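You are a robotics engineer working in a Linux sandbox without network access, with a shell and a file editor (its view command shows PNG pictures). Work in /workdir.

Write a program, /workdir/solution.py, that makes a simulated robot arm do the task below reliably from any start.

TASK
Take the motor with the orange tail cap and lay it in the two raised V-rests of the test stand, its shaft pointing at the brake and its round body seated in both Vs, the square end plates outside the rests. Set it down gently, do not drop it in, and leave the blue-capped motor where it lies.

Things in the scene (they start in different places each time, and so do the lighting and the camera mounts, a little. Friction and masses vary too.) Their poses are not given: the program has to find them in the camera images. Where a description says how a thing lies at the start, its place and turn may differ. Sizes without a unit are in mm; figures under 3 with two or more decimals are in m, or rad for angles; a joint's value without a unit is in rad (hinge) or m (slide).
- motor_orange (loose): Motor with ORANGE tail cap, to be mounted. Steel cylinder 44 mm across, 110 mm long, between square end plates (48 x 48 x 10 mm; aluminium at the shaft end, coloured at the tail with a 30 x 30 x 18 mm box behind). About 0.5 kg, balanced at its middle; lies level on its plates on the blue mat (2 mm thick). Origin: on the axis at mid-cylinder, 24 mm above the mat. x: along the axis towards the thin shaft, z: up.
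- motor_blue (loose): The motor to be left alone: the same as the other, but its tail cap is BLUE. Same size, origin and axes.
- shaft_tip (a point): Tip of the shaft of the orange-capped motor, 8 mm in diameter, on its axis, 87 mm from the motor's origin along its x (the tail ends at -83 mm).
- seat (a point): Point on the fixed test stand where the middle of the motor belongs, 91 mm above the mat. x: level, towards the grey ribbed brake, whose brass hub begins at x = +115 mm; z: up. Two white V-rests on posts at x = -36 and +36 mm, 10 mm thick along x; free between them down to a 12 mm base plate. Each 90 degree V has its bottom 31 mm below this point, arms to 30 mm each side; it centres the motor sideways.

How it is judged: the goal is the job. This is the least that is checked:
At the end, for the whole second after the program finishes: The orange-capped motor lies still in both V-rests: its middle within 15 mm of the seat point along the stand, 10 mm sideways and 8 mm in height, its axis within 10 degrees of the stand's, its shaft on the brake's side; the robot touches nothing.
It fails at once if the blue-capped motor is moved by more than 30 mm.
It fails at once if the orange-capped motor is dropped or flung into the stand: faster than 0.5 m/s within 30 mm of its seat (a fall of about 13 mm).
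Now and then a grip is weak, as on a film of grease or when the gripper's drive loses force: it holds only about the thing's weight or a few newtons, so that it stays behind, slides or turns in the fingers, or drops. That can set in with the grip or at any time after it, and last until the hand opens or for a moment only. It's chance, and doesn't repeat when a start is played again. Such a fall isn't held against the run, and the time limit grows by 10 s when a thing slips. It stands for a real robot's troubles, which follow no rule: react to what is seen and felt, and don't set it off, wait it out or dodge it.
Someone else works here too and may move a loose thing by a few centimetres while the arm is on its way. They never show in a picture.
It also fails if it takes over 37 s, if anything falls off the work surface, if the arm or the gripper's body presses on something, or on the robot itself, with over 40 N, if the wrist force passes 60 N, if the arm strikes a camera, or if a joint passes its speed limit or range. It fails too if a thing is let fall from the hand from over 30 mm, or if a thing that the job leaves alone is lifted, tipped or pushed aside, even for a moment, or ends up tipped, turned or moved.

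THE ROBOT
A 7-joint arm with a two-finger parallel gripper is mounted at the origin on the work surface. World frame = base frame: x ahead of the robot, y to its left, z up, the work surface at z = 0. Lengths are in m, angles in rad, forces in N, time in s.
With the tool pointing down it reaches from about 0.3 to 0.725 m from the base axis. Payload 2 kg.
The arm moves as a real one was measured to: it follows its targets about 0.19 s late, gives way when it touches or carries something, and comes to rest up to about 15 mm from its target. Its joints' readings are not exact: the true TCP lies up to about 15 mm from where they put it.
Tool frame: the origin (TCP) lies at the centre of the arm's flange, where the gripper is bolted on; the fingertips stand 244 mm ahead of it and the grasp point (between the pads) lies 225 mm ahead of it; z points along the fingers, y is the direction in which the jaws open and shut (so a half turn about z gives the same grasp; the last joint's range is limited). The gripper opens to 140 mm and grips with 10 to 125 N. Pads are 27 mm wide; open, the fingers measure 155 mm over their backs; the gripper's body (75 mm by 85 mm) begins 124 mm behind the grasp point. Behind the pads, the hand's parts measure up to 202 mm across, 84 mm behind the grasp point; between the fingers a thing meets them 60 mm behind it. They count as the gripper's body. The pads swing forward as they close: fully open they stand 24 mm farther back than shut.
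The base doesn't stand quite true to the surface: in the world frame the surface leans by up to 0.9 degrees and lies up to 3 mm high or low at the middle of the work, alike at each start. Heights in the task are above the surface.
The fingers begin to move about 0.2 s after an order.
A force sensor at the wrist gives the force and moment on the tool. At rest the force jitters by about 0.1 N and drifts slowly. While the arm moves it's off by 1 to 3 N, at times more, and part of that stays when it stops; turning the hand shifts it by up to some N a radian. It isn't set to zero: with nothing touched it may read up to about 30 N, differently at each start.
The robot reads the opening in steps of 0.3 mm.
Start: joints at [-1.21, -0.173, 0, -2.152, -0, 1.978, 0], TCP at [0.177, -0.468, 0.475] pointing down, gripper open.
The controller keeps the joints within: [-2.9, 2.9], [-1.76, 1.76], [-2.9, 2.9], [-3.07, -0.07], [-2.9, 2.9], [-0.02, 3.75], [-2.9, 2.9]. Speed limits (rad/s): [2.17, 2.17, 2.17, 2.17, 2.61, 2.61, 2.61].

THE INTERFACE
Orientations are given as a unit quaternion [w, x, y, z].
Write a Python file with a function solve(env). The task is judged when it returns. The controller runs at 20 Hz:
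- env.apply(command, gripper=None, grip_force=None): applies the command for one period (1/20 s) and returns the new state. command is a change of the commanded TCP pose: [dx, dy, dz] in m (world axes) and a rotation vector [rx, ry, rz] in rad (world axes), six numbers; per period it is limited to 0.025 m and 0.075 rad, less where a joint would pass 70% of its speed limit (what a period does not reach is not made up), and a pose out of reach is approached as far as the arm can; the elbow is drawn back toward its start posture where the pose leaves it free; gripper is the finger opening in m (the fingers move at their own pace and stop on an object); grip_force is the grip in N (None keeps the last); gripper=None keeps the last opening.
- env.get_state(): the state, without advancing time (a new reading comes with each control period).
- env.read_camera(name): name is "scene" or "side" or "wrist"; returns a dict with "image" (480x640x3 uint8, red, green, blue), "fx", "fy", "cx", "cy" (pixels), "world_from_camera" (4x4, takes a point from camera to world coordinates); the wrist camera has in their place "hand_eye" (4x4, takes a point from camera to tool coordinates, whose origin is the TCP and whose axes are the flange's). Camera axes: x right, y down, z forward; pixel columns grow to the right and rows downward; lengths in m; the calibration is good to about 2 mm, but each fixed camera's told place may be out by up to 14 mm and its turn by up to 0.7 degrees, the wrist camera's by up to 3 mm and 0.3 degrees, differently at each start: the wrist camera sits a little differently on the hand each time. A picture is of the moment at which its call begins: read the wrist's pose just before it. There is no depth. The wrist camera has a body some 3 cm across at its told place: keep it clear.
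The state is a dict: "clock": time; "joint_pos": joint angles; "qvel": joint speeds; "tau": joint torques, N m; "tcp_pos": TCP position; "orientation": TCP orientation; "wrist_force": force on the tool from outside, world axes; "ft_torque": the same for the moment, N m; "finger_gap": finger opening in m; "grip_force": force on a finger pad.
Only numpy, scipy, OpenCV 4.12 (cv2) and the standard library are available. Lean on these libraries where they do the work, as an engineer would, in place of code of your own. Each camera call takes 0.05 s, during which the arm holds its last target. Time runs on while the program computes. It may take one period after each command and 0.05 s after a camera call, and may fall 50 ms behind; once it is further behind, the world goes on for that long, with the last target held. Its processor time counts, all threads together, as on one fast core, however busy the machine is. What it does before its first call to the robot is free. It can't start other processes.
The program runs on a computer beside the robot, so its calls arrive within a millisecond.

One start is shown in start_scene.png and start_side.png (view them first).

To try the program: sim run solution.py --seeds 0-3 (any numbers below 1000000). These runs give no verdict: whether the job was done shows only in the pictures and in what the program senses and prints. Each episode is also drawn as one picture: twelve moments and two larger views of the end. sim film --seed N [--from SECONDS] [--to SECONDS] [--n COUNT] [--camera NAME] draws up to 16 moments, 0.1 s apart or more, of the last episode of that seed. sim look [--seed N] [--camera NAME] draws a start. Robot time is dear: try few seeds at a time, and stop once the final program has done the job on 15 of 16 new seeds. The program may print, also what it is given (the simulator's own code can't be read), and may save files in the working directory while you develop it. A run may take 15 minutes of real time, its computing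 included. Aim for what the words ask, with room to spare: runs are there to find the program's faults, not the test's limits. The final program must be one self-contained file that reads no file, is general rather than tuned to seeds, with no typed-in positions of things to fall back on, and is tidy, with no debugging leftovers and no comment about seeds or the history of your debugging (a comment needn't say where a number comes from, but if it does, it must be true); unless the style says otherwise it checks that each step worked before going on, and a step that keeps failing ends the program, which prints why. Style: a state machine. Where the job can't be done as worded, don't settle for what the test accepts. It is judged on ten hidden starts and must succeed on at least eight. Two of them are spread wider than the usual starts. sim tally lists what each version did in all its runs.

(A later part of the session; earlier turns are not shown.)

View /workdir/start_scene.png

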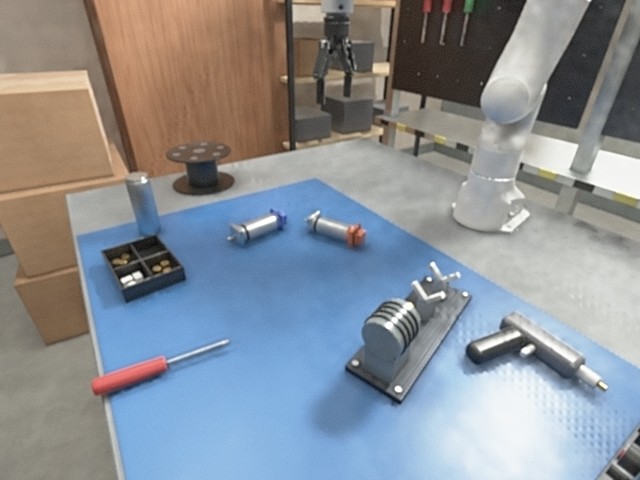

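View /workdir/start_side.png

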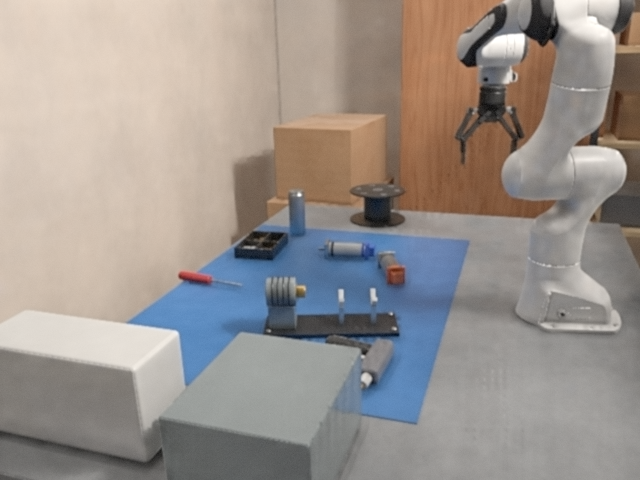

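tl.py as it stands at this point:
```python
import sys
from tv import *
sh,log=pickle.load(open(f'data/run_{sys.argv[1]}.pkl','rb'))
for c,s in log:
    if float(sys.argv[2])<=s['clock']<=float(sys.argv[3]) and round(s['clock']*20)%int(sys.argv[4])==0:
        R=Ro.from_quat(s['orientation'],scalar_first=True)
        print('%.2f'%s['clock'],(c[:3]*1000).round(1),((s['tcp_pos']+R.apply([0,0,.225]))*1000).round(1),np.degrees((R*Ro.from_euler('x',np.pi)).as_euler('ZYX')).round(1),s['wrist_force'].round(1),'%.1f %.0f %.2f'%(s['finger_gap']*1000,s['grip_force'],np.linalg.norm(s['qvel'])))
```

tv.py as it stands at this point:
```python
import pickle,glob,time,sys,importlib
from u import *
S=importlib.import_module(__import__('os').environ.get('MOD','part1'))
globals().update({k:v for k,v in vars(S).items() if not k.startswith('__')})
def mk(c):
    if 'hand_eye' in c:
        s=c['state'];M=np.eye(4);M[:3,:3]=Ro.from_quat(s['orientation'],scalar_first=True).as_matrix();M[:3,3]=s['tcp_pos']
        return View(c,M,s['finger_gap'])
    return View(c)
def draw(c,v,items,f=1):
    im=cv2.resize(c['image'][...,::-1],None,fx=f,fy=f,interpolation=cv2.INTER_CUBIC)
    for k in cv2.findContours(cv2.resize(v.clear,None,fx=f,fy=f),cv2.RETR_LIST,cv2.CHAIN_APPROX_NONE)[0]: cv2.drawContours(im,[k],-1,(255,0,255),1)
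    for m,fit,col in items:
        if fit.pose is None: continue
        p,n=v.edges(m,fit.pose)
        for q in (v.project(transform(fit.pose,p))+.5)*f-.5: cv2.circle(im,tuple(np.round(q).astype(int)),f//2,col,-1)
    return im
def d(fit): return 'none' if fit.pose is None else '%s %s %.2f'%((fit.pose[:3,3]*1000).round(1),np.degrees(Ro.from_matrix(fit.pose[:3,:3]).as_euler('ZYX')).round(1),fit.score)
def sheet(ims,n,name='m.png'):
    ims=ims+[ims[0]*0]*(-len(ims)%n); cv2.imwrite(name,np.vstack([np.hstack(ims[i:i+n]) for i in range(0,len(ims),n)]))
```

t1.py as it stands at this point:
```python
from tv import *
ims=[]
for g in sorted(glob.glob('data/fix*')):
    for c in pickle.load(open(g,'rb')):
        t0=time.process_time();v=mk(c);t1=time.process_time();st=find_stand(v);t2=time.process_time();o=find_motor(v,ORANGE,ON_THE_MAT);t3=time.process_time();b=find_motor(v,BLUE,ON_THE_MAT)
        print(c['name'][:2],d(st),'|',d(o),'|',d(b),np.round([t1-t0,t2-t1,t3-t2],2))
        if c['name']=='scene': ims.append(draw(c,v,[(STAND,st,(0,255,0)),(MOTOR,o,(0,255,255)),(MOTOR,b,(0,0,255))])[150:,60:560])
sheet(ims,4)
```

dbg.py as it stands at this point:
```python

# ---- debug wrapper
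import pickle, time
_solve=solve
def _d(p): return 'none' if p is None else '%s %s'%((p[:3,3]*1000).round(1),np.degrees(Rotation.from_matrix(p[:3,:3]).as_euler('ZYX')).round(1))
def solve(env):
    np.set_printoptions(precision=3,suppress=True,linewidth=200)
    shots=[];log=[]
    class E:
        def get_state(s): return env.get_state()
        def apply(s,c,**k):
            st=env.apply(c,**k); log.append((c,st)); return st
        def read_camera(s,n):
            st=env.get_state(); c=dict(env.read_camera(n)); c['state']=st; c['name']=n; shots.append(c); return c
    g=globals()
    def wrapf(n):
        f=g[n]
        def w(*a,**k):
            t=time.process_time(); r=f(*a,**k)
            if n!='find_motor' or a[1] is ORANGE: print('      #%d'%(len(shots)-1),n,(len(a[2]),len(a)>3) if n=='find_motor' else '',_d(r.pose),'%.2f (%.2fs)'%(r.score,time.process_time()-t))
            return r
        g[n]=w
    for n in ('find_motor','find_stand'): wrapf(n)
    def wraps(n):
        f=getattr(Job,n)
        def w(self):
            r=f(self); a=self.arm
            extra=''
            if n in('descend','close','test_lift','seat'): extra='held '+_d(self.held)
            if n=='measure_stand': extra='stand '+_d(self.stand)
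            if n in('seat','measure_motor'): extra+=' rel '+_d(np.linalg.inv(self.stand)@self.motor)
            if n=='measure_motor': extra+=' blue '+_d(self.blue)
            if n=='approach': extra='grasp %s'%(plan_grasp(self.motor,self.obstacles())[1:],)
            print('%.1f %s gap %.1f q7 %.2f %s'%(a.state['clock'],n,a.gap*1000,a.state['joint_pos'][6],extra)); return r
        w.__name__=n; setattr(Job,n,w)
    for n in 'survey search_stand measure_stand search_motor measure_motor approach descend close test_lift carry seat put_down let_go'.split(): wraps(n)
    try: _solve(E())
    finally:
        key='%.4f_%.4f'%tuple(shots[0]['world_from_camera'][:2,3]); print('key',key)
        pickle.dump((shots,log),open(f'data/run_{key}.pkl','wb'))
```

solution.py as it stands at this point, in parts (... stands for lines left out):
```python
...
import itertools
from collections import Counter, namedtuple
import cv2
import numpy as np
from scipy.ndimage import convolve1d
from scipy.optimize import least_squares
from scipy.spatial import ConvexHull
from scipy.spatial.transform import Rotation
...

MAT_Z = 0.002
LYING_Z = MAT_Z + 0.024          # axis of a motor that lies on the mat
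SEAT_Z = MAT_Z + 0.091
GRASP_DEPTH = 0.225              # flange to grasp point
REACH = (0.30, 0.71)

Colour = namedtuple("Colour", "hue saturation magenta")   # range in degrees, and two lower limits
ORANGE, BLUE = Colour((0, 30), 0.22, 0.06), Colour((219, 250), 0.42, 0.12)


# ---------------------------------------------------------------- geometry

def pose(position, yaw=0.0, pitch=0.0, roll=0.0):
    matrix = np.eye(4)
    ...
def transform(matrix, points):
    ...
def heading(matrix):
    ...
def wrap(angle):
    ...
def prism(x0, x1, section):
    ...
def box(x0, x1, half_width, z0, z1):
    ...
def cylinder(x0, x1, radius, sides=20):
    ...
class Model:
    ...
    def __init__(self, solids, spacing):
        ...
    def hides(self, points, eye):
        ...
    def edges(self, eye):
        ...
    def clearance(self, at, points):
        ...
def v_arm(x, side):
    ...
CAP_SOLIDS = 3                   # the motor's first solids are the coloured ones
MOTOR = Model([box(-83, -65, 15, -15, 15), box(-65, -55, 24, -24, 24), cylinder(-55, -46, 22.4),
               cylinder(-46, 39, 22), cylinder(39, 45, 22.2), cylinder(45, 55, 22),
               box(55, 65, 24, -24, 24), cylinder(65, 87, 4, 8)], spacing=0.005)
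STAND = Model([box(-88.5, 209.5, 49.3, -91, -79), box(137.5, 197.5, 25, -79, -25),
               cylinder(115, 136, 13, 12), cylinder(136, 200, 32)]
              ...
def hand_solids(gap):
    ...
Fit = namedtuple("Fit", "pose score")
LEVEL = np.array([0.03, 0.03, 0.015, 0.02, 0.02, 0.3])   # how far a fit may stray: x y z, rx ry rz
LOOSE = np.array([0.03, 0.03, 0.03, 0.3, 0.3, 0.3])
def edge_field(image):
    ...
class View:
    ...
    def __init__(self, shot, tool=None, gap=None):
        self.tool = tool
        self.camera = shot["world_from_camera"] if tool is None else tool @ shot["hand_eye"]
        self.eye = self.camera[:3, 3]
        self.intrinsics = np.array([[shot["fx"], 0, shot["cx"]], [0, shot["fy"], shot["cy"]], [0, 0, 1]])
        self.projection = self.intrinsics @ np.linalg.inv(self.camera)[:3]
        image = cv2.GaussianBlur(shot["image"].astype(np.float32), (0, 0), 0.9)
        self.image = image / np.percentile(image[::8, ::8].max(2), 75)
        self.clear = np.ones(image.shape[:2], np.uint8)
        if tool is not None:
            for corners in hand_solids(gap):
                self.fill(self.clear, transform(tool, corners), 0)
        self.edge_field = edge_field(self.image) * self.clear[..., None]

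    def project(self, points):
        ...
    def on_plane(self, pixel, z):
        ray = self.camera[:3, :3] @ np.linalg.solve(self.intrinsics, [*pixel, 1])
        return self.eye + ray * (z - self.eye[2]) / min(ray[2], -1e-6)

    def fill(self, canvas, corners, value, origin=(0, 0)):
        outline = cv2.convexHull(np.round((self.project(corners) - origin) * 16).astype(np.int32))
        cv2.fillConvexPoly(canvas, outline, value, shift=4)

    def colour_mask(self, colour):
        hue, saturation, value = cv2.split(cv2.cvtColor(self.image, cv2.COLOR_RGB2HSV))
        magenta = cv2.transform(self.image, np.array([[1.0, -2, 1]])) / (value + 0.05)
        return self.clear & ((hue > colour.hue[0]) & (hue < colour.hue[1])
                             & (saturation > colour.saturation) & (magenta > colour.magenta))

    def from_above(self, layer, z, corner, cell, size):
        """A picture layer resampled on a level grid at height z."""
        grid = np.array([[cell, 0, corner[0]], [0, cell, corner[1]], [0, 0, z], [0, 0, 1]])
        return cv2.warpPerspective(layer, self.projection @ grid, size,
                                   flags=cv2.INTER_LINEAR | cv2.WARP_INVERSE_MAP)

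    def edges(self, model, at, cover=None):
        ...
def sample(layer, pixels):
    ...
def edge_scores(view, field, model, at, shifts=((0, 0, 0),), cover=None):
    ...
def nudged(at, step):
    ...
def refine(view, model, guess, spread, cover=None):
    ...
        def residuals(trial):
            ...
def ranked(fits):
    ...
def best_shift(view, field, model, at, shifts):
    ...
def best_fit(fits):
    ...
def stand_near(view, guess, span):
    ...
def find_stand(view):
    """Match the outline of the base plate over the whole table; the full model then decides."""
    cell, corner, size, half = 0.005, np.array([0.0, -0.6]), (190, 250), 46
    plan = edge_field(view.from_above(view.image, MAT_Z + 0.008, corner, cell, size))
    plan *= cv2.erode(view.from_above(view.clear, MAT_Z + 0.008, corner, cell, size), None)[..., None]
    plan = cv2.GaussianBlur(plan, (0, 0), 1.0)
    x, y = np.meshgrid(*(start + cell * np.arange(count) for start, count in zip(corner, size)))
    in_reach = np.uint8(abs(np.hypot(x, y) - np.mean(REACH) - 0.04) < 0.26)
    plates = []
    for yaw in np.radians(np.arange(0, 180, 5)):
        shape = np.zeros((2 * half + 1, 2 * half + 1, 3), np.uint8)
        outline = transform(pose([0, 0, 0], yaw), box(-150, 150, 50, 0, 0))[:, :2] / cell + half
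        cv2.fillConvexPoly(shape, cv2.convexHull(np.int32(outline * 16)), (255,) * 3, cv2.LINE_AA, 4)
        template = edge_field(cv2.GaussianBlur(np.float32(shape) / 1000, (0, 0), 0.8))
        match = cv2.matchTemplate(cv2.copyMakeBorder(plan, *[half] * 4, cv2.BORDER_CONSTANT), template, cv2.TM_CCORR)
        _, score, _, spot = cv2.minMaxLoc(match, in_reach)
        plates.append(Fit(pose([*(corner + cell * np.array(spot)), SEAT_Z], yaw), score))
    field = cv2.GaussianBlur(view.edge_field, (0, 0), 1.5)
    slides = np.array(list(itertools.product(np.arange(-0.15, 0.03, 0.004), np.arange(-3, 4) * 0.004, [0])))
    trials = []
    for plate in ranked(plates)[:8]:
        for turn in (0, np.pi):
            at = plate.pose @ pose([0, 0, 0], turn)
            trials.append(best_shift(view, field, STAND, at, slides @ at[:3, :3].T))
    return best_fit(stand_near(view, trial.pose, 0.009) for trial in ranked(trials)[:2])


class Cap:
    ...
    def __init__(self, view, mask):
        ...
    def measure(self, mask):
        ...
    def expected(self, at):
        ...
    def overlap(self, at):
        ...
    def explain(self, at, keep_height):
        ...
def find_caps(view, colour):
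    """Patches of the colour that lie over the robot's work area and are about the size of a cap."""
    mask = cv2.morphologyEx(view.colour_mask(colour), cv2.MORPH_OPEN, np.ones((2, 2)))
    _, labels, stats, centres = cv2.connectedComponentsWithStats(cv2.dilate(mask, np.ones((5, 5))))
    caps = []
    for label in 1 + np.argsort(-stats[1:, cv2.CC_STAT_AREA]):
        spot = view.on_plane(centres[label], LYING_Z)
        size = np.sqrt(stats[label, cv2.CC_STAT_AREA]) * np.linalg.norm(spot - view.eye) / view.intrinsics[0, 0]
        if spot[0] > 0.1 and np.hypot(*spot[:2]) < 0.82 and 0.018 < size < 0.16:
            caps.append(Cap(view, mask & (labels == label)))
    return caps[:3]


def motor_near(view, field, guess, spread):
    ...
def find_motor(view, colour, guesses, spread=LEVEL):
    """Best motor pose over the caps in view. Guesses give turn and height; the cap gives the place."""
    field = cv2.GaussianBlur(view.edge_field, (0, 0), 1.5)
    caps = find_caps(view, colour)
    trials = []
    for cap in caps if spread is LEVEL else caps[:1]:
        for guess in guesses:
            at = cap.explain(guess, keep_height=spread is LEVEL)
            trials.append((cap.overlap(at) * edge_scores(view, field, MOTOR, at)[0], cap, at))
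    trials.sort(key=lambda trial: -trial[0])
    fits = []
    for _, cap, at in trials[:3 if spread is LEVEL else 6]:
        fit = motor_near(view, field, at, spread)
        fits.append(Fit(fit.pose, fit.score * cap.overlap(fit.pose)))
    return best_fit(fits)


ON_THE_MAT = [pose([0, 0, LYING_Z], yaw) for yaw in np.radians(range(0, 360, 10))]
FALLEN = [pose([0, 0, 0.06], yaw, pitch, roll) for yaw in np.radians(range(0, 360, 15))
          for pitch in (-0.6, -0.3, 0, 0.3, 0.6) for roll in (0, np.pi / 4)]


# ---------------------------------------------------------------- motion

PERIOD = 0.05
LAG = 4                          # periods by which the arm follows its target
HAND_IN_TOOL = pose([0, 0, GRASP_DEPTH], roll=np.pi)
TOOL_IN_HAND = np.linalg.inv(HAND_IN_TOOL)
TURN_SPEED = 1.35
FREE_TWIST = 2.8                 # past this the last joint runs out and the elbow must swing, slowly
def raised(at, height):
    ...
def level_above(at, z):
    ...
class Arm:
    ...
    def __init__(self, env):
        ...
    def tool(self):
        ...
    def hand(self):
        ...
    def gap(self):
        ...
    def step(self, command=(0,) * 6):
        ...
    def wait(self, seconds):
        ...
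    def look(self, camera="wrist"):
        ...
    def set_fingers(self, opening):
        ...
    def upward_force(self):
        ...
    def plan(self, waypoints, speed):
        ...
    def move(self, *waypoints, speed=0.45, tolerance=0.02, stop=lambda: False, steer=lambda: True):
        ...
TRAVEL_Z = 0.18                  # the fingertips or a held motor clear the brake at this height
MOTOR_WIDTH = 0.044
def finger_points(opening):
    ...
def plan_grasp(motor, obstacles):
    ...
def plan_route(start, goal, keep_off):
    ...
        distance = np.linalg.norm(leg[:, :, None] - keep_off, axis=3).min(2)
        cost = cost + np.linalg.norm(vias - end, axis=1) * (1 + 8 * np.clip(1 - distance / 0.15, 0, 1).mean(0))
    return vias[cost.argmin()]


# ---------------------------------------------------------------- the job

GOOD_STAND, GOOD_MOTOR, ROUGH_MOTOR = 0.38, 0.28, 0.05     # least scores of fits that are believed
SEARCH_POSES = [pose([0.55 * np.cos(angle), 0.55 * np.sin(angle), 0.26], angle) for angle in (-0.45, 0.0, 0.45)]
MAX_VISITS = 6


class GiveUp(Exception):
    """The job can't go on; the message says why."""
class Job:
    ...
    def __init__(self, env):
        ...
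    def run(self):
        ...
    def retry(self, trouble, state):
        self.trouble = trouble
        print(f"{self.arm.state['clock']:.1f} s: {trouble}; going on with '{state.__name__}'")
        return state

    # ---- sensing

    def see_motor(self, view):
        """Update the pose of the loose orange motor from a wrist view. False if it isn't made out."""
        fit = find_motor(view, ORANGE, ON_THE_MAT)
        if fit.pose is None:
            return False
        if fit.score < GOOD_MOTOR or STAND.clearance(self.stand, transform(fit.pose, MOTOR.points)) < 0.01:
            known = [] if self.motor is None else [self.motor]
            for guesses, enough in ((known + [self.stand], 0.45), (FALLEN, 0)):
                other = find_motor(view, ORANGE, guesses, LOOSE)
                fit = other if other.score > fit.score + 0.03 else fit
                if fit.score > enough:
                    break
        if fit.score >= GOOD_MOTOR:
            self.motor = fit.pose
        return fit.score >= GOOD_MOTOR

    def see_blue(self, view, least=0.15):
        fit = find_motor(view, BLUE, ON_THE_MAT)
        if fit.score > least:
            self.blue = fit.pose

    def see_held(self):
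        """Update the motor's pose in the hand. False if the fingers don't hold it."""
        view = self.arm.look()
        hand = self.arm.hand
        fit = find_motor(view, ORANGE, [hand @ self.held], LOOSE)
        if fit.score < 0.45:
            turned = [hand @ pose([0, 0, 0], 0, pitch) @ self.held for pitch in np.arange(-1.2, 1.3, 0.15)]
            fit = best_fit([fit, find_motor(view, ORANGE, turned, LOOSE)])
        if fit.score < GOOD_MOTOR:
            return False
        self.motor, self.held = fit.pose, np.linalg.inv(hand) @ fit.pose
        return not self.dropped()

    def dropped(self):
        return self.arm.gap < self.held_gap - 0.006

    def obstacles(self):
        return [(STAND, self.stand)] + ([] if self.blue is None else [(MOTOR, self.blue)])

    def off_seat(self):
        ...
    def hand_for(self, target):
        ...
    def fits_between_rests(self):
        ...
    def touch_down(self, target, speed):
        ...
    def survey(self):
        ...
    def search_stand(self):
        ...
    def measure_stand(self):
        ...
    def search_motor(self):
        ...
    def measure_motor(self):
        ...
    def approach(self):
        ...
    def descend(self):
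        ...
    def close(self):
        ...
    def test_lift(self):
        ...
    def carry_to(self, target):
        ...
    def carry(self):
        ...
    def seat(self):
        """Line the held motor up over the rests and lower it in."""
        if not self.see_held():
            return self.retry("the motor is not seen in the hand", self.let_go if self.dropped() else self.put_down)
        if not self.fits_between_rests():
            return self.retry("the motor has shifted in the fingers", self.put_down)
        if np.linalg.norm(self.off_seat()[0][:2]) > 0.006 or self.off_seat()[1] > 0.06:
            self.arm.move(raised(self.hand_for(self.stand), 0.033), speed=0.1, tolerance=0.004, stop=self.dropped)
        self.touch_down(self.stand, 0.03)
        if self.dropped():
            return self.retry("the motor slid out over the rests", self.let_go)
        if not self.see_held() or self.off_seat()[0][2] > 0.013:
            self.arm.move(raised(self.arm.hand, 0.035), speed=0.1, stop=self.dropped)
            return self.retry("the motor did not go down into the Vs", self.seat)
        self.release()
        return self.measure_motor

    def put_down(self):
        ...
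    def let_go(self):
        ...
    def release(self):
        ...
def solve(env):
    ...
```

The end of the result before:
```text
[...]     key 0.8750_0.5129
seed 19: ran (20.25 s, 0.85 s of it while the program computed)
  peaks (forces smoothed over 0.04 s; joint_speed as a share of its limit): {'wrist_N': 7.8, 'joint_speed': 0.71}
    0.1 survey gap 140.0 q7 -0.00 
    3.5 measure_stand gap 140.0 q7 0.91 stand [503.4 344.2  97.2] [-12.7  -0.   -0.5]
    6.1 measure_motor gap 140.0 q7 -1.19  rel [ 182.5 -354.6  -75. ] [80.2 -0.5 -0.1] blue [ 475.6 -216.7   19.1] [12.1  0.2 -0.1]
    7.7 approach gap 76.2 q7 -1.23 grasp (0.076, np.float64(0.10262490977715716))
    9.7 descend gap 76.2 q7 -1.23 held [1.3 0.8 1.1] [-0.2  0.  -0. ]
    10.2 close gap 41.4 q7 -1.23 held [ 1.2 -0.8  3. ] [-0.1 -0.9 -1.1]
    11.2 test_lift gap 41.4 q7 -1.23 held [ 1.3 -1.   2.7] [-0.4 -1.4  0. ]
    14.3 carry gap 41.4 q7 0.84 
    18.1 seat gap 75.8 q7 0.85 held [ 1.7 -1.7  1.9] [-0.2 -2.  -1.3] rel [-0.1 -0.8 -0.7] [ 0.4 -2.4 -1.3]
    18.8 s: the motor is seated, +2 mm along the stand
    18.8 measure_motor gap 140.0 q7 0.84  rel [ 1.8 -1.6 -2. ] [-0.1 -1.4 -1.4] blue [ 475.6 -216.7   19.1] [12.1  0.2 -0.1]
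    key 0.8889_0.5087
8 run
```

```bash
cd /workdir; sed -n '/^seed 13/,/key/p' o.txt | grep '#' | tail -14; python3 tl.py 0.8822_0.5134 15 23 2; sed -n '/^seed 14/,/key/p' o.txt | grep '#' | tail -5;  python3 tl.py 0.8783_0.5024 14.5 16.6 2; python3 -c "
from tv import *
sh,log=pickle.load(open('data/run_0.8822_0.5134.pkl','rb'))
sheet([sh[i]['image'][...,::-1] for i in (2,8,9,10,11,13)],3)"
```

View /workdir/m.png

```text
          #9 find_motor (17, True) [445.5 367.7 152. ] [ -6.5 -50.4  -0.9] 0.12 (0.27s)
          #10 find_motor (1, True) [462.4 372.1 119. ] [-5.2 -1.7  0.6] 0.60 (0.07s)
          #11 find_motor (1, True) [459.  367.9  17.5] [ 2.6 -6.5  0.3] 0.06 (0.06s)
          #11 find_motor (17, True) [444.5 367.  154.3] [ -8.1 -51.3  -0.7] 0.13 (0.30s)
          #12 find_motor (1, True) [461.2 372.4 118.9] [-5.5 -1.4  0.2] 0.64 (0.06s)
          #13 find_motor (1, True) [459.5 368.1  18.9] [ 1.7 -3.8  0.3] 0.06 (0.06s)
          #13 find_motor (17, True) [444.7 368.9 153.7] [ -4.6 -50.   -3.1] 0.12 (0.27s)
          #14 find_motor (1, True) [461.1 372.6 119.1] [-5.4 -1.4  0.3] 0.64 (0.07s)
          #15 find_motor (1, True) [458.7 368.3  22.6] [ 1.6 -1.3 -0.1] 0.06 (0.04s)
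          #15 find_motor (17, True) [444.7 369.9 153.8] [ -3.2 -49.8  -5. ] 0.12 (0.25s)
          #16 find_motor (1, True) [461.1 372.4 118.9] [-5.5 -1.9  0.1] 0.64 (0.05s)
          #17 find_motor (1, True) [457.8 369.2  25.6] [ 1.3 -0.3  1.6] 0.06 (0.08s)
          #17 find_motor (17, True) [444.4 369.5 154.1] [ -3.7 -50.1  -3.9] 0.12 (0.37s)
          #18 find_motor (1, True) [461.1 372.4 119.3] [-5.5 -1.8  0.4] 0.65 (0.06s)
15.01 [-0.2  0.3 -0.9] [458.8 365.5 145.4] [-5.7  0.5 -0.2] [-2.6 30.9  4.9] 41.1 61 0.16
15.11 [-0.2  0.1 -0.8] [458.6 366.7 143.7] [-5.6  0.5 -0.3] [-2.9 30.9  4.9] 41.1 61 0.15
15.21 [-0.2 -0.1 -0.5] [458.5 367.4 141.6] [-5.5  0.5 -0.3] [-3.  30.9  4.7] 41.1 61 0.14
15.31 [-0.2 -0.1 -0.2] [458.6 367.8 139.7] [-5.5  0.5 -0.4] [-2.6 31.1  5.4] 41.1 61 0.13
15.41 [0. 0. 0.] [458.8 367.7 138.5] [-5.5  0.5 -0.5] [-2.5 31.1  5.3] 41.1 61 0.11
15.51 [0. 0. 0.] [459.1 367.5 137.9] [-5.5  0.4 -0.5] [-2.8 31.3  4.8] 41.1 61 0.09
15.61 [-0.   0.  -0.1] [459.4 367.2 137.8] [-5.5  0.4 -0.6] [-2.8 30.8  4.7] 41.1 61 0.10
15.71 [-0.1  0.  -0.4] [459.7 366.9 137.6] [-5.5  0.3 -0.6] [-2.5 30.9  4.9] 41.1 61 0.10
15.81 [-0.1  0.  -0.8] [459.9 366.8 137.5] [-5.5  0.3 -0.7] [-2.6 30.8  5. ] 41.1 61 0.10
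15.91 [-0.2  0.  -1.3] [460.2 366.8 137.3] [-5.5  0.2 -0.7] [-2.6 31.4  5.1] 41.1 61 0.10
16.01 [-0.3  0.  -1.5] [460.6 367.1 136.6] [-5.5  0.1 -0.7] [-3.  31.2  5.2] 41.1 61 0.11
16.11 [-0.3 -0.1 -1.5] [461.1 367.7 135. ] [-5.5  0.  -0.7] [-2.4 31.1  5.6] 41.1 61 0.12
16.21 [-0.4 -0.1 -1.5] [461.5 368.4 132.6] [-5.4  0.  -0.7] [-2.6 30.7  5. ] 41.1 61 0.12
16.31 [-0.5 -0.2 -1.5] [461.8 368.9 129.6] [-5.4 -0.  -0.7] [-2.9 31.4  4.2] 41.1 61 0.13
16.41 [-0.5 -0.3 -1.5] [461.6 369.  126.2] [-5.4 -0.1 -0.7] [-2.8 31.   4.9] 41.1 61 0.13
16.51 [-0.5 -0.3 -1.5] [461.1 368.7 122.8] [-5.4 -0.1 -0.7] [-3.  32.   5.1] 41.1 61 0.13
16.61 [-0.4 -0.2 -1.5] [460.4 368.1 119.7] [-5.3 -0.1 -0.7] [-2.5 31.2  4.6] 41.1 61 0.14
16.71 [-0.3 -0.1 -1.5] [459.7 367.5 116.8] [-5.3 -0.2 -0.8] [-1.8 31.   4.9] 41.1 61 0.13
16.81 [-0.2 -0.1 -1.5] [459.1 367.  113.9] [-5.3 -0.2 -0.8] [-2.1 31.3  4.7] 41.1 61 0.13
16.91 [-0.2 -0.  -1.5] [458.5 366.6 111.1] [-5.3 -0.3 -0.8] [-1.6 30.7  5.9] 41.1 61 0.12
17.01 [-0.1 -0.  -1.5] [458.1 366.3 108.3] [-5.2 -0.3 -0.8] [-2.5 30.9  5.2] 41.1 61 0.12
17.11 [-0.   0.  -1.5] [457.9 366.2 105.3] [-5.2 -0.4 -0.8] [-2.7 31.   4.7] 41.1 61 0.11
17.21 [-0.   0.  -1.5] [457.8 366.1 102.4] [-5.2 -0.4 -0.7] [-2.7 31.5  5.3] 41.1 61 0.11
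17.31 [-0.  -0.  -1.5] [457.8 366.1  99.4] [-5.2 -0.4 -0.7] [-2.2 31.3  4.8] 41.1 61 0.11
17.41 [-0.1 -0.1 -1.5] [458.2 366.6  97.8] [-5.2 -0.5 -0.7] [-4.7 29.9 11.4] 41.1 61 0.06
17.51 [0. 0. 0.] [458.4 366.5  97.8] [-5.2 -0.6 -0.7] [-4.5 30.3 10.9] 41.1 61 0.05
17.98 [-0.   0.   0.8] [458.5 366.5  97.7] [-5.1 -0.7 -0.8] [-4.9 30.  11.7] 41.1 61 0.01
18.08 [-0.   0.   3.1] [458.5 366.5  97.7] [-5.1 -0.7 -0.8] [-4.5 30.1 12.1] 41.1 61 0.03
18.18 [-0.   0.   4.8] [458.6 366.5  97.9] [-5.2 -0.7 -0.8] [-3.8 30.5  9. ] 41.1 61 0.04
18.28 [-0.   0.   4.8] [458.8 366.5  98.3] [-5.2 -0.7 -0.7] [-2.9 31.1  5. ] 41.1 61 0.04
18.38 [-0.1 -0.   3.1] [459.7 367.  100.3] [-5.3 -0.9 -0.6] [-2.9 31.6  4.1] 41.1 61 0.07
18.48 [-0.3 -0.2  0.8] [462.  368.8 105.5] [-5.4 -1.2 -0.2] [-2.4 30.3  4.1] 41.1 61 0.10
18.58 [-0.4 -0.3  0. ] [463.7 370.2 111.9] [-5.4 -1.6  0.1] [-3.2 30.7  4.9] 41.1 61 0.12
18.68 [-0.4 -0.3  0. ] [463.8 370.5 116.6] [-5.4 -1.7  0.2] [-2.4 30.2  4.5] 41.1 61 0.10
18.78 [-0.3 -0.3  1.9] [463.1 370.2 118.7] [-5.4 -1.7  0.2] [-2.5 30.6  5.2] 41.1 61 0.07
18.88 [ 0.  -0.   0.2] [461.9 369.5 119.2] [-5.3 -1.5  0.1] [-2.7 31.2  4.8] 41.1 61 0.07
18.98 [ 0.3 -0.2  1.6] [461.  368.9 119.5] [-5.3 -1.4 -0. ] [-2.6 30.6  4.3] 41.1 61 0.04
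19.08 [ 0.3 -0.6  3.2] [460.2 368.3 120. ] [-5.3 -1.3 -0.1] [-2.3 30.9  5. ] 41.1 61 0.09
19.18 [ 0.4 -0.2  2.1] [458.  366.8 121.7] [-5.4 -0.8 -0.3] [-3.  31.4  4.5] 41.1 61 0.23
19.28 [0.4 0.2 0.6] [455.9 365.1 126. ] [-5.5 -0.2 -0.4] [-2.4 31.1  5.6] 41.1 61 0.25
19.38 [0.3 0.3 0.2] [455.6 364.6 131.3] [-5.6  0.1 -0.4] [-2.1 31.9  5.9] 41.1 61 0.15
19.48 [0.1 0.2 0.1] [456.3 364.9 135.1] [-5.6  0.1 -0.3] [-2.8 30.9  6. ] 41.1 61 0.07
19.58 [ 0.   0.2 -0.4] [456.8 365.6 136.6] [-5.6  0.1 -0.2] [-2.5 31.2  5.4] 41.1 61 0.03
19.68 [0. 0. 0.] [456.5 366.  136.8] [-5.6  0.1 -0.2] [-2.5 31.   4.9] 41.1 61 0.03
19.78 [-0. -0. -0.] [456.2 366.3 136.7] [-5.6  0.1 -0.3] [-2.7 31.1  5.2] 41.1 61 0.03
19.88 [ 0.  -0.  -0.2] [456.  366.4 136.7] [-5.5  0.1 -0.3] [-2.4 31.1  5.1] 41.1 61 0.03
19.98 [ 0.  -0.  -0.6] [456.1 366.4 136.7] [-5.6  0.1 -0.3] [-2.4 31.4  5.1] 41.1 61 0.02
20.08 [ 0.  -0.  -1.1] [456.2 366.3 136.7] [-5.6  0.1 -0.3] [-2.7 31.1  5.1] 41.1 61 0.02
20.18 [ 0.  -0.  -1.4] [456.3 366.1 136.7] [-5.6  0.1 -0.3] [-2.6 30.8  5.1] 41.1 61 0.02
20.28 [ 0.   0.  -1.5] [456.3 366.  136.6] [-5.6  0.1 -0.3] [-2.6 31.   5.3] 41.1 61 0.02
20.38 [ 0.   0.  -1.5] [456.1 365.8 135.7] [-5.6  0.2 -0.3] [-2.4 31.   5.2] 41.1 61 0.03
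20.48 [ 0.1  0.1 -1.5] [455.5 365.4 133.7] [-5.6  0.3 -0.5] [-2.  30.8  5.1] 41.1 61 0.05
20.58 [ 0.2  0.1 -1.5] [454.7 364.8 130.9] [-5.6  0.5 -0.6] [-1.6 30.9  4.2] 41.1 61 0.05
20.68 [ 0.2  0.2 -1.5] [453.7 364.2 127.9] [-5.6  0.7 -0.9] [-2.1 31.   4.8] 41.1 61 0.06
20.78 [ 0.2  0.2 -1.5] [452.9 363.6 124.9] [-5.6  1.  -1. ] [-2.7 30.3  4.8] 41.1 61 0.05
20.88 [ 0.2  0.2 -1.5] [452.4 363.2 122.1] [-5.6  1.1 -1.2] [-2.8 30.9  4.9] 41.1 61 0.06
20.98 [ 0.2  0.1 -1.5] [453.  363.7 119.4] [-5.6  1.1 -1.1] [-1.8 31.   4.8] 41.1 61 0.10
21.08 [ 0.1  0.1 -1.5] [454.1 364.7 116.6] [-5.6  1.  -1. ] [-2.1 31.   4.8] 41.1 61 0.12
21.18 [ 0.   0.  -1.5] [455.2 365.5 113.5] [-5.6  0.8 -0.9] [-2.1 31.2  4.9] 41.1 61 0.12
21.28 [-0.  -0.  -1.5] [456.  366.2 110.4] [-5.6  0.7 -0.7] [-1.8 31.2  4.5] 41.1 61 0.12
21.38 [-0.  -0.1 -1.5] [456.5 366.6 107.3] [-5.6  0.7 -0.6] [-3.2 31.   5.7] 41.1 61 0.11
21.48 [-0.  -0.1 -1.5] [456.7 366.7 104.2] [-5.6  0.6 -0.6] [-2.3 31.1  5. ] 41.1 61 0.10
21.58 [-0.  -0.1 -1.5] [456.8 366.8 101.2] [-5.5  0.6 -0.5] [-2.5 30.5  4.7] 41.1 61 0.09
21.68 [-0.  -0.  -1.5] [456.7 366.7  98.4] [-5.6  0.6 -0.5] [-4.2 30.1 10.4] 41.1 62 0.05
21.78 [0. 0. 0.] [456.9 366.6  98.4] [-5.6  0.5 -0.5] [-4.1 29.8 10.2] 41.1 61 0.01
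21.88 [0. 0. 0.] [457.  366.6  98.4] [-5.6  0.5 -0.5] [-4.1 29.9 10.7] 41.1 61 0.01
22.22 [-0.   0.   0.8] [457.  366.6  98.4] [-5.6  0.5 -0.5] [-4.1 29.7 10.6] 41.1 61 0.00
22.32 [-0.   0.   3.1] [457.  366.6  98.4] [-5.6  0.5 -0.5] [-3.9 29.6 10.6] 41.1 61 0.01
22.42 [-0.   0.   4.8] [457.1 366.6  98.5] [-5.6  0.5 -0.5] [-3.9 29.8  9.3] 41.1 61 0.01
22.52 [-0.   0.   4.8] [457.3 366.6  99. ] [-5.6  0.5 -0.5] [-2.7 30.9  5.4] 41.1 61 0.02
22.62 [-0.1 -0.   3.1] [458.2 367.3 101. ] [-5.6  0.3 -0.3] [-3.4 30.5  4.3] 41.1 61 0.05
22.72 [-0.3 -0.2  0.8] [460.4 369.3 106.1] [-5.6 -0.1  0.1] [-1.4 31.6  4.3] 41.1 61 0.09
22.82 [-0.4 -0.3  0. ] [462.2 370.9 112.5] [-5.6 -0.4  0.4] [-1.9 31.8  5.2] 41.1 61 0.11
22.92 [-0.4 -0.3  0. ] [462.4 371.2 117. ] [-5.6 -0.6  0.6] [-2.4 31.   5.6] 41.1 61 0.09
          #7 find_motor (1, True) [681.1 -90.8  53.7] [101.3  -1.1  -1.8] 0.59 (0.06s)
          #8 find_motor (1, True) [473.1 294.3 135.3] [15.4  1.7 -1.8] 0.58 (0.07s)
          #9 find_motor (1, True) [475.  297.4 105.8] [15.3 -5.  -1.6] 0.60 (0.06s)
          #10 find_motor (36, False) [483.6 284.7  37.3] [ 7.8 -0.1 -0.1] 0.15 (0.15s)
          #10 find_motor (2, True) [475.9 294.5  95.8] [15.3 -2.1 -0.3] 0.59 (0.10s)
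14.50 [-0.1  0.1 -1.4] [472.7 293.2 131.2] [14.6  0.3  0.4] [ 9.1  7.6 -8. ] 41.1 62 0.07
14.60 [-0.1  0.  -1.5] [473.  293.8 129.9] [14.6  0.3  0.4] [ 9.   7.1 -8.4] 41.1 62 0.08
14.70 [-0.2 -0.  -1.5] [473.5 294.4 127.6] [14.6  0.2  0.5] [ 9.   6.4 -7.4] 41.1 62 0.09
14.80 [-0.2 -0.1 -1.5] [473.9 295.  124.8] [14.6  0.3  0.5] [ 9.1  7.1 -8.6] 41.1 62 0.10
14.90 [-0.3 -0.2 -1.5] [474.4 295.4 121.9] [14.5  0.3  0.5] [ 9.3  7.3 -8. ] 41.1 62 0.10
15.00 [-0.3 -0.2 -1.5] [474.9 295.8 118.9] [14.5  0.3  0.5] [ 8.8  6.8 -7.4] 41.1 62 0.10
15.10 [-0.4 -0.3 -1.5] [475.1 295.8 115.9] [14.5  0.3  0.5] [ 9.8  6.5 -7.7] 41.1 62 0.10
15.20 [-0.4 -0.3 -1.5] [474.9 295.5 112.9] [14.5  0.3  0.5] [ 8.9  7.2 -7.7] 41.1 62 0.11
15.30 [-0.3 -0.2 -1.5] [474.3 295.  109.8] [14.5  0.3  0.5] [ 9.8  7.6 -8.1] 41.1 62 0.11
15.40 [-0.2 -0.1 -1.5] [473.7 294.5 106.7] [14.5  0.3  0.4] [ 9.1  6.9 -8.3] 41.1 62 0.11
15.50 [-0.1 -0.1 -1.5] [473.1 294.  103.8] [14.4  0.3  0.4] [10.2  6.7 -7.5] 41.1 62 0.10
15.60 [-0.  -0.  -1.5] [472.6 293.6 100.9] [14.4  0.3  0.4] [ 9.1  6.8 -7.6] 41.1 62 0.10
15.70 [ 0.   0.  -1.5] [472.4 293.6  98.1] [14.4  0.2  0.4] [ 7.7  8.2 -5.1] 41.1 62 0.11
15.80 [ 0.  -0.1 -1.5] [472.7 295.2  96.8] [14.5  0.   0.5] [ 8.3  7.5 -4.3] 41.1 62 0.07
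15.90 [0. 0. 0.] [472.8 295.2  96.5] [14.4 -0.   0.5] [ 6.7  7.2 -1.9] 41.1 62 0.03
16.00 [0. 0. 0.] [472.8 295.2  96.5] [14.4 -0.   0.4] [ 6.5  6.9 -1.4] 41.1 62 0.03
16.10 [0. 0. 0.] [472.8 295.2  96.5] [14.4 -0.   0.4] [ 6.9  6.8 -1.6] 41.1 62 0.03
16.20 [0. 0. 0.] [472.8 295.2  96.5] [14.4 -0.   0.4] [ 7.   6.9 -1.4] 41.1 62 0.02
16.30 [0. 0. 0.] [473.2 295.3  96.2] [14.4 -0.1  0.4] [ 9.   7.5 -4.2] 51.2 0 0.08
16.40 [0. 0. 0.] [474.4 294.9  95.6] [14.3 -0.3  0.4] [ 9.3  6.9 -4.2] 74.6 0 0.04
16.50 [0. 0. 0.] [475.1 294.4  95.3] [14.3 -0.3  0.4] [ 9.4  6.6 -4.1] 75.8 0 0.03
16.60 [-0.  -0.   0.4] [475.3 294.2  95.3] [14.2 -0.3  0.4] [ 9.3  7.  -4. ] 75.8 0 0.03
```

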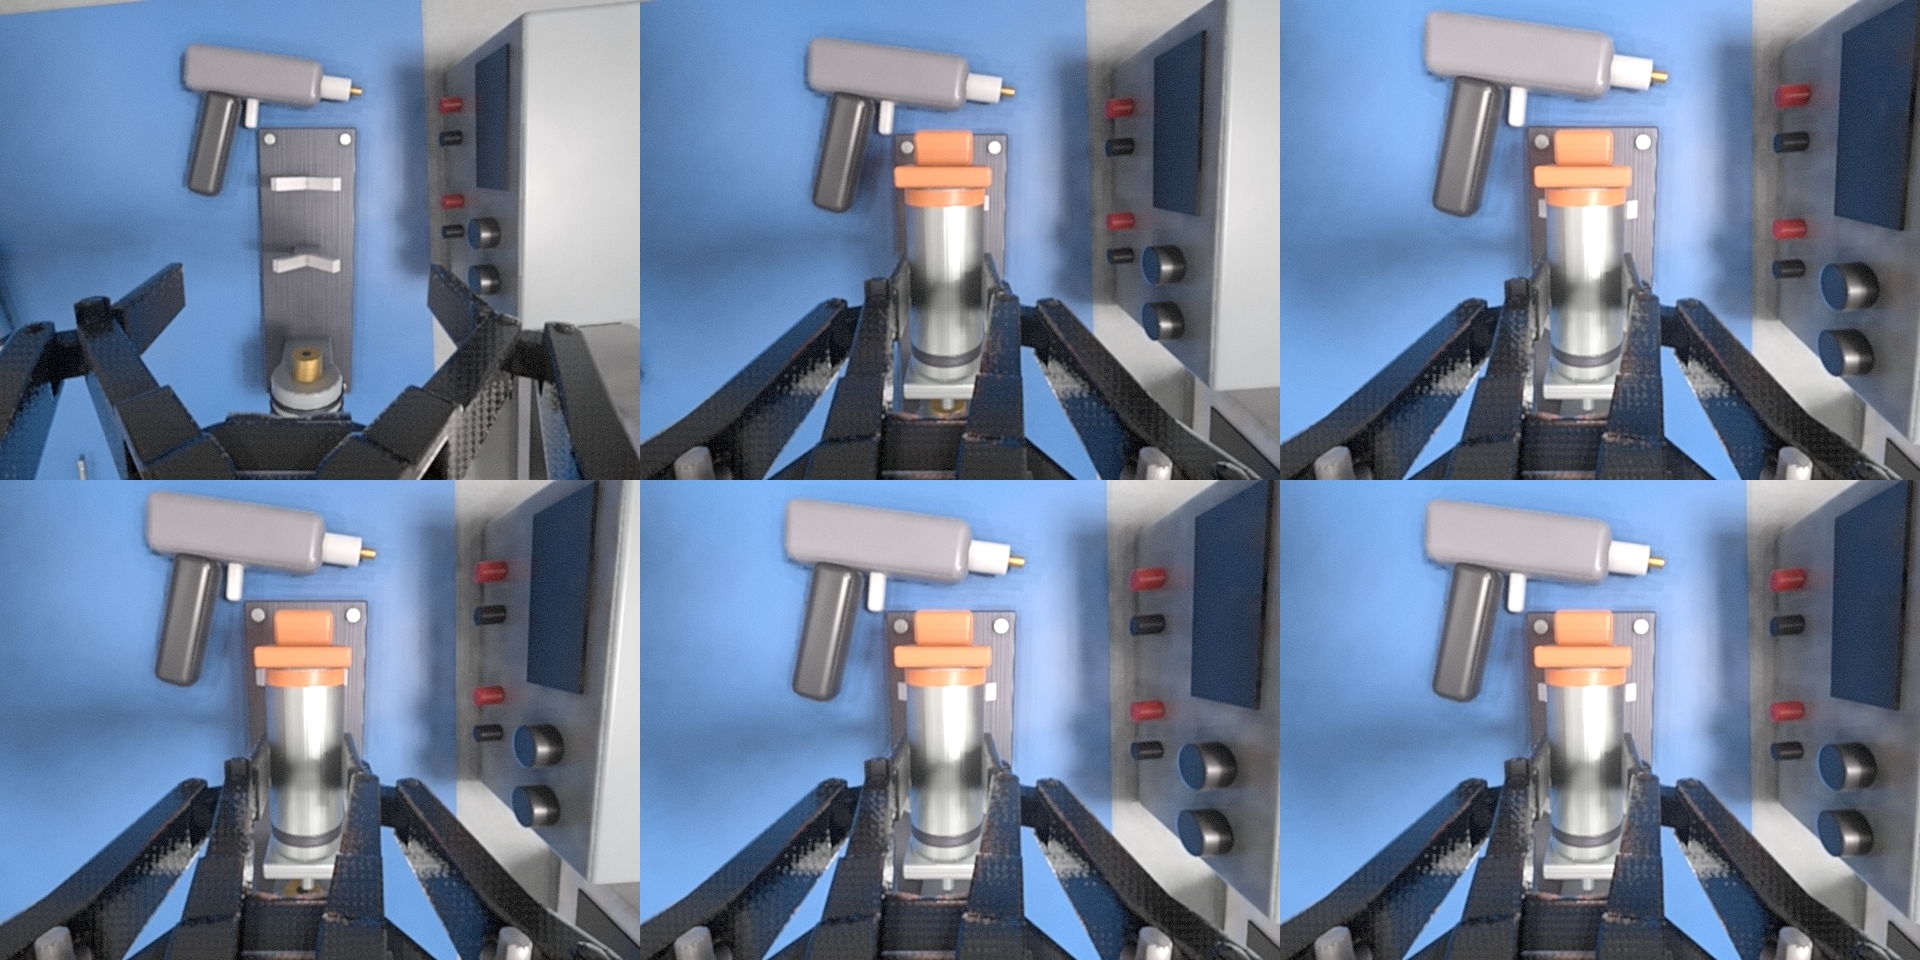

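```bash
cd /workdir; python3 -c "
from tv import *
sh,log=pickle.load(open('data/run_0.8822_0.5134.pkl','rb'))
ims=[]
for i in (8,9):
    v=mk(sh[i]);m=v.colour_mask(ORANGE);print([(c.centre,c.area) for c in find_caps(v,ORANGE)]);ims.append(cv2.cvtColor(m*255,cv2.COLOR_GRAY2BGR))
    print(sh[i]['image'][150,305],sh[i]['image'][175,305],sh[i]['image'][195,305],v.eye)
sheet(ims,2)"
```

View /workdir/m.png

```text
[(array([303.574 , 171.9891]), 5686.0)]
[254 167 122] [255 180 132] [252 181 139] [0.3907 0.3844 0.3459]
[(array([298.9375, 170.7098]), 2991.0)]
[255 191 143] [255 205 154] [254 207 162] [0.3866 0.3843 0.3025]
```

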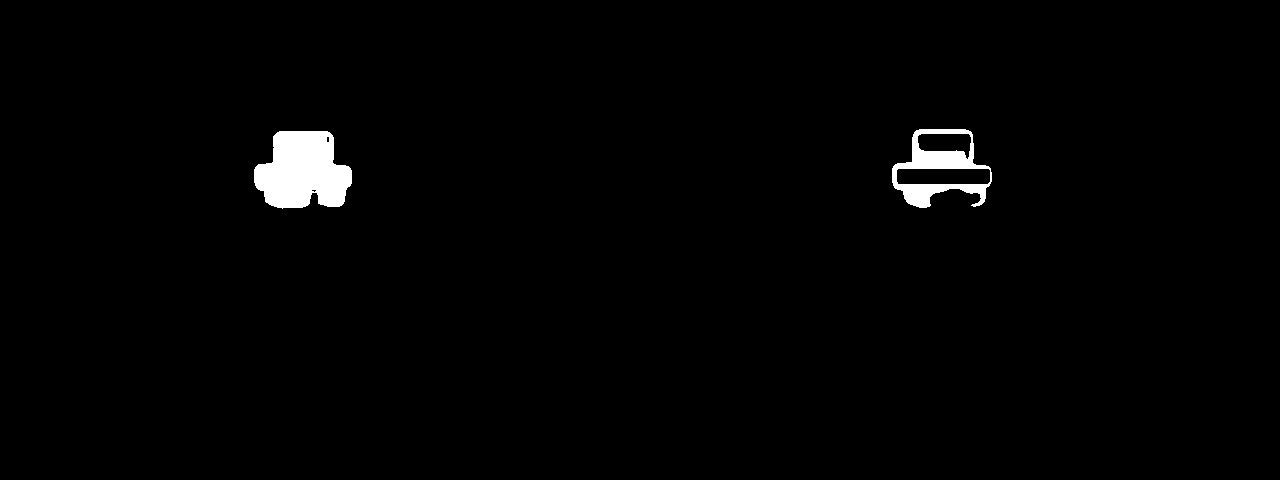

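```bash
cd /workdir; python3 - <<'E'
s=open('part1.py').read()
a=s.index("\nColour = namedtuple");b=s.index("\n\n\n",a)
s=s[:a].rstrip('\n')+s[b:]
a=s.index("    def colour_mask");b=s.index("    def from_above")
s=s[:a]+'''    def cap_mask(self, colour):
        hue, saturation, value = cv2.split(cv2.cvtColor(self.image, cv2.COLOR_RGB2HSV))
        magenta = cv2.transform(self.image, np.array([[1.0, -2, 1]])) / (value + 0.05)
        if colour == "blue":
            return self.clear & ((hue > 219) & (hue < 250) & (saturation > 0.42) & (magenta > 0.12))
        plain = (hue < 30) & (saturation > 0.22) & (magenta > 0.06)
        overexposed = self.red_clipped & (hue < 55) & (saturation > 0.18)
        return self.clear & (plain | overexposed)

'''+s[b:]
s=s.replace("colour_mask(colour)","cap_mask(colour)")
s=s.replace("        self.image = image /","        self.red_clipped = image[..., 0] > 240\n        self.image = image /")
s=s.replace('''    caps = find_caps(view, colour)
    trials = []
    for cap in caps if spread is LEVEL else caps[:1]:
        for guess in guesses:
            at = cap.explain(guess, keep_height=spread is LEVEL)
            trials.append((cap.overlap(at) * edge_scores(view, field, MOTOR, at)[0], cap, at))
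''','''    trials = []
    for cap, guess in itertools.product(find_caps(view, colour), guesses):
        at = cap.explain(guess, keep_height=spread is LEVEL)
        trials.append((cap.overlap(at) * edge_scores(view, field, MOTOR, at)[0], cap, at))
''')
s=s.replace('''

ON_THE_MAT =''','''

def track_motor(view, guesses):
    """Best fit of the orange motor close to one of the expected poses, or else turned as one of them."""
    fits = []
    for cap, guess in itertools.product(find_caps(view, "orange"), guesses):
        if cap.overlap(guess) > 0.2:
            for start in (guess, cap.explain(guess, keep_height=True)):
                fit = refine(view, MOTOR, start, LOOSE)
                fits.append(Fit(fit.pose, fit.score * cap.overlap(fit.pose)))
    return best_fit(fits + [find_motor(view, "orange", guesses, LOOSE)])


ON_THE_MAT =''')
open('part1.py','w').write(s)
s=open('part2.py').read()
s=s.replace("ORANGE",'"orange"').replace("BLUE",'"blue"')
a=s.index("    def see_motor");b=s.index("    def see_blue")
s=s[:a]+'''    def see_motor(self, view):
        """Update the pose of the loose orange motor from a wrist view. False if it isn't made out."""
        fit = find_motor(view, "orange", ON_THE_MAT)
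        if fit.pose is None:
            return False
        if fit.score < GOOD_MOTOR or STAND.clearance(self.stand, transform(fit.pose, MOTOR.points)) < 0.01:
            fit = best_fit([fit, track_motor(view, [at for at in (self.motor, self.stand) if at is not None])])
            if fit.score < SURE_MOTOR:
                fit = best_fit([fit, find_motor(view, "orange", FALLEN, LOOSE)])
        if fit.score >= GOOD_MOTOR:
            self.motor = fit.pose
        return fit.score >= GOOD_MOTOR

'''+s[b:]
a=s.index("    def see_held");b=s.index("    def dropped")
s=s[:a]+'''    def check_held(self):
        """Update the motor's pose in the hand, if the picture is clear. False if the motor is gone."""
        view = self.arm.look()
        hand = self.arm.hand
        if self.dropped():
            return False
        fit = track_motor(view, [hand @ self.held])
        if fit.score < SURE_MOTOR:
            turned = [hand @ pose([0, 0, 0], 0, pitch) @ self.held for pitch in np.arange(-1.2, 1.3, 0.15)]
            fit = best_fit([fit, find_motor(view, "orange", turned, LOOSE)])
        if fit.score >= GOOD_MOTOR:
            self.held = np.linalg.inv(hand) @ fit.pose
        self.motor = hand @ self.held
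        return True

'''+s[b:]
s=s.replace("see_held","check_held")
s=s.replace("GOOD_STAND, GOOD_MOTOR, ROUGH_MOTOR = 0.38, 0.28, 0.05     # least scores of fits that are believed","GOOD_STAND = 0.38                # least scores of fits that are believed\nROUGH_MOTOR, GOOD_MOTOR, SURE_MOTOR = 0.05, 0.28, 0.45")
s=s.replace('''self.retry("the motor is not seen in the hand", self.let_go if self.dropped() else self.put_down)''','''self.retry("the motor fell out of the hand", self.let_go)''')
s=s.replace('''        if self.dropped():
            return self.retry("the motor slid out over the rests", self.let_go)
        if not self.check_held() or self.off_seat()''','''        if not self.check_held():
            return self.retry("the motor slid out over the rests", self.let_go)
        if self.off_seat()''')
open('part2.py','w').write(s)
s=open('dbg.py').read()
s=s.replace("a[1] is ORANGE","a[1]=='orange'").replace("('find_motor','find_stand')","('find_motor','find_stand','track_motor')")
open('dbg.py','w').write(s)
E
cat part1.py part2.py > solution.py; cat solution.py dbg.py > debug.py
cat > t6.py <<'E'
from tv import *
for g in sorted(glob.glob('data/run_*')):
    sh,log=pickle.load(open(g,'rb'));out=[]
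    held=np.eye(4)
    for c in sh:
        if c['name']=='wrist' and c['state']['finger_gap']<.05:
            v=mk(c);h=v.tool@HAND_IN_TOOL;f=track_motor(v,[h@held]);held=np.linalg.inv(h)@f.pose
            out.append('%5.1f %5.1f %5.1f %.2f'%(held[0,3]*1e3,held[2,3]*1e3,np.degrees(heading(held)[1]),f.score))
    print(g[9:22],' | '.join(out[:5]))
E
MOD=solution OPENBLAS_NUM_THREADS=1 python3 t6.py; sed -i 's/ORANGE/"orange"/g;s/BLUE/"blue"/g' t1.py;  MOD=solution OPENBLAS_NUM_THREADS=1 python3 t1.py | cut -d'|' -f2 | paste - -
```

```text
0.8540_0.4958  -0.8   2.0  -1.0 0.62 |  -0.7   1.8  -1.3 0.64 |  -0.3   0.0  -1.0 0.58 |   0.0  -0.6  -1.6 0.63
0.8551_0.5247  -0.4   0.6  -1.3 0.60 |  -0.4   0.5  -1.3 0.62 |  -2.4   2.7   0.1 0.60 |  -2.4   2.8  -0.3 0.63
0.8612_0.4829  -2.5  -0.6  -0.4 0.59 |  -2.1  -1.6  -2.3 0.60 |  -2.1  -2.0  -1.8 0.60 |  -2.5  -1.2  -0.7 0.58
0.8618_0.5060   0.2   0.4  -1.0 0.61 |   0.3   0.1  -1.6 0.61 |  -0.1  -0.8  -1.1 0.63 |  -0.1   0.1  -1.3 0.65
0.8645_0.5176  -0.7   1.0  -0.9 0.57 |  -0.5   0.6  -1.5 0.57 |  -0.6   0.1  -1.6 0.56 |  -0.7   1.4   0.7 0.61
0.8649_0.5183  -1.2  -0.0   0.4 0.62 |  -1.1  -0.1   0.4 0.61 |  -1.6   0.8  -0.2 0.59 |  -1.6   1.4   0.2 0.63
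0.8654_0.5070  -1.2  -0.7  -0.2 0.59 |  -1.1  -1.0  -0.4 0.57 |  -1.6   0.4  -0.8 0.62 |  -1.6   0.3  -1.1 0.65
0.8669_0.5184  -0.5  -0.8  -1.2 0.67 |  -0.4  -1.1  -1.5 0.69 |  -1.3  -0.4  -0.8 0.63 |  -1.7   0.0  -1.0 0.66
0.8681_0.4873  -1.6   0.4  -0.9 0.57 |  -1.6   0.4  -1.0 0.56 |  -1.8  -0.6  -1.2 0.55 |  -1.7  -0.1  -0.9 0.61
0.8750_0.5129  -0.8   0.1  -1.2 0.57 |  -0.7  -0.0  -1.5 0.53 |  -1.2   1.9  -1.3 0.57 |  -1.1   1.9  -1.1 0.60
0.8783_0.5024   1.7   1.6  -0.4 0.62 |   1.7   1.7  -0.3 0.60 |   1.7   0.1   1.6 0.58 |   2.6   9.5  -4.6 0.60
0.8786_0.5188  -1.1   0.6  -1.0 0.58 |  -1.2   0.4  -1.0 0.58 |  -0.9   0.1  -1.2 0.59 |  -1.0   0.4  -0.8 0.64
0.8788_0.4998   0.3   0.6   0.5 0.59 |   0.3   0.4  -0.4 0.61 |  -0.1   0.5   1.1 0.59 |  -0.2   1.4   0.6 0.65
0.8822_0.5134  -1.4   1.6  -0.6 0.51 |  -1.3   0.2  -1.2 0.52 |  -0.8   0.3  -0.1 0.66 |  -1.0   0.8   0.0 0.67 |  -0.7   0.1  -0.5 0.67
0.8885_0.5094   2.1   3.5  -0.6 0.52 |   2.2   2.7  -2.2 0.54 |   2.3   3.2  -0.6 0.54 |   2.3   3.2  -0.7 0.63
0.8889_0.5087   1.2   3.2  -0.1 0.58 |   1.4   2.7  -1.0 0.62 |   2.2   1.6  -0.8 0.58 |   1.6   2.4  -1.1 0.63
0.8998_0.5104  -0.5  -1.1  -0.5 0.60 |  -0.6  -1.0  -0.3 0.58 |  -0.7  -1.5  -1.1 0.61 |  -0.6  -2.1  -1.0 0.66
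 [ 503.7 -290.4   13.9] [-163.     0.3    0.1] 0.28 	 [ 649.3 -301.8    9.5] [-27.7  -0.1  -0.1] 0.08 
 [664.   60.5  33.4] [71.2  0.3  0. ] 0.14 	 [607.5 -39.6  37.7] [-121.5   -0.4   -0.1] 0.07 
 [465.7 -46.6  11.8] [39.6  0.3  0.1] 0.14 	 [470.3 -52.1  13.4] [40.1  0.4 -0.1] 0.15 
 [ 554.7 -252.2   34.6] [ 3.9 -0.1 -0.1] 0.15 	 [ 546.7 -226.6   14.1] [ 4.6  0.4 -0. ] 0.17 
 [ 494.5 -128.3   18.4] [-122.4   -0.3    0. ] 0.43 	 [506.8 -83.1   8.3] [-115.5    0.8   -0. ] 0.24 
 [ 476.6 -292.3   23.8] [-121.3   -0.3    0.2] 0.31 	 [ 471.6 -278.2   12.5] [-126.5    0.4   -0.1] 0.23 
 [632.6  67.2  19.7] [-79.1  -0.4   0. ] 0.34 	 [644.1  26.7  15.2] [-79.6   0.1   0.1] 0.40 
 [ 604.4 -107.1    4.7] [-97.1   0.3  -0.2] 0.34 	 [ 631.3 -124.9    6.6] [-104.     0.8   -0.1] 0.22 
 [ 512.  -204.9   15.6] [-90.8  -0.5  -0.1] 0.32 	 [ 505.2 -246.8    9.2] [-91.3   0.3   0. ] 0.22 
 [ 447.9 -136.9   33.6] [34.2  0.5 -0.1] 0.13 	 [ 431.5 -123.7   19.8] [32.8 -0.2 -0. ] 0.18 
 [ 698.3 -137.3    7.4] [-121.1    0.4    0.3] 0.39 	 [ 710.3 -126.8    8.4] [-115.4    0.3    0.1] 0.23 
 [ 595.9 -309.2   30.5] [45.1  0.3 -0.1] 0.06 	 [ 571.1 -231.    27.8] [45.5 -0.6  0.1] 0.09 
 [668.1 -76.1  17.6] [101.2  -0.3   0.1] 0.10 	 [666.1 -42.3  37. ] [103.1   0.3  -0.1] 0.05 
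 [ 587.7 -203.5    5.7] [-54.    0.2   0. ] 0.27 	 [ 615.  -198.1   16.5] [-54.3   0.3   0. ] 0.39 
 [445.1 -22.5  17.5] [69.4  0.4  0.1] 0.15 	 [436.3 -18.1  28.6] [67.  -0.4  0.1] 0.16 
 [ 513.9 -238.1   20.5] [-93.3   0.6  -0. ] 0.41 	 [ 525.5 -308.5   19.1] [-93.6  -0.1  -0. ] 0.36 
 [ 480.1 -175.3   11.7] [-92.1   0.4  -0.1] 0.41 	 [ 502.2 -191.9   14.5] [-91.2   0.3  -0. ] 0.40 
 [575.9 -92.6  15.1] [86.   0.3  0.1] 0.06 	 [ 583.1 -117.6   30.3] [77.   0.1 -0. ] 0.09 
 [593.  -22.2  28.5] [68.1  0.2  0.1] 0.13 	 [615.6 -37.5  20.1] [67.  -0.5 -0.1] 0.09 
 [641.5  -4.2  19.3] [-25.5  -0.1   0. ] 0.19 	 [641.9 -57.6  12.5] [-27.2  -0.3  -0.1] 0.20
```

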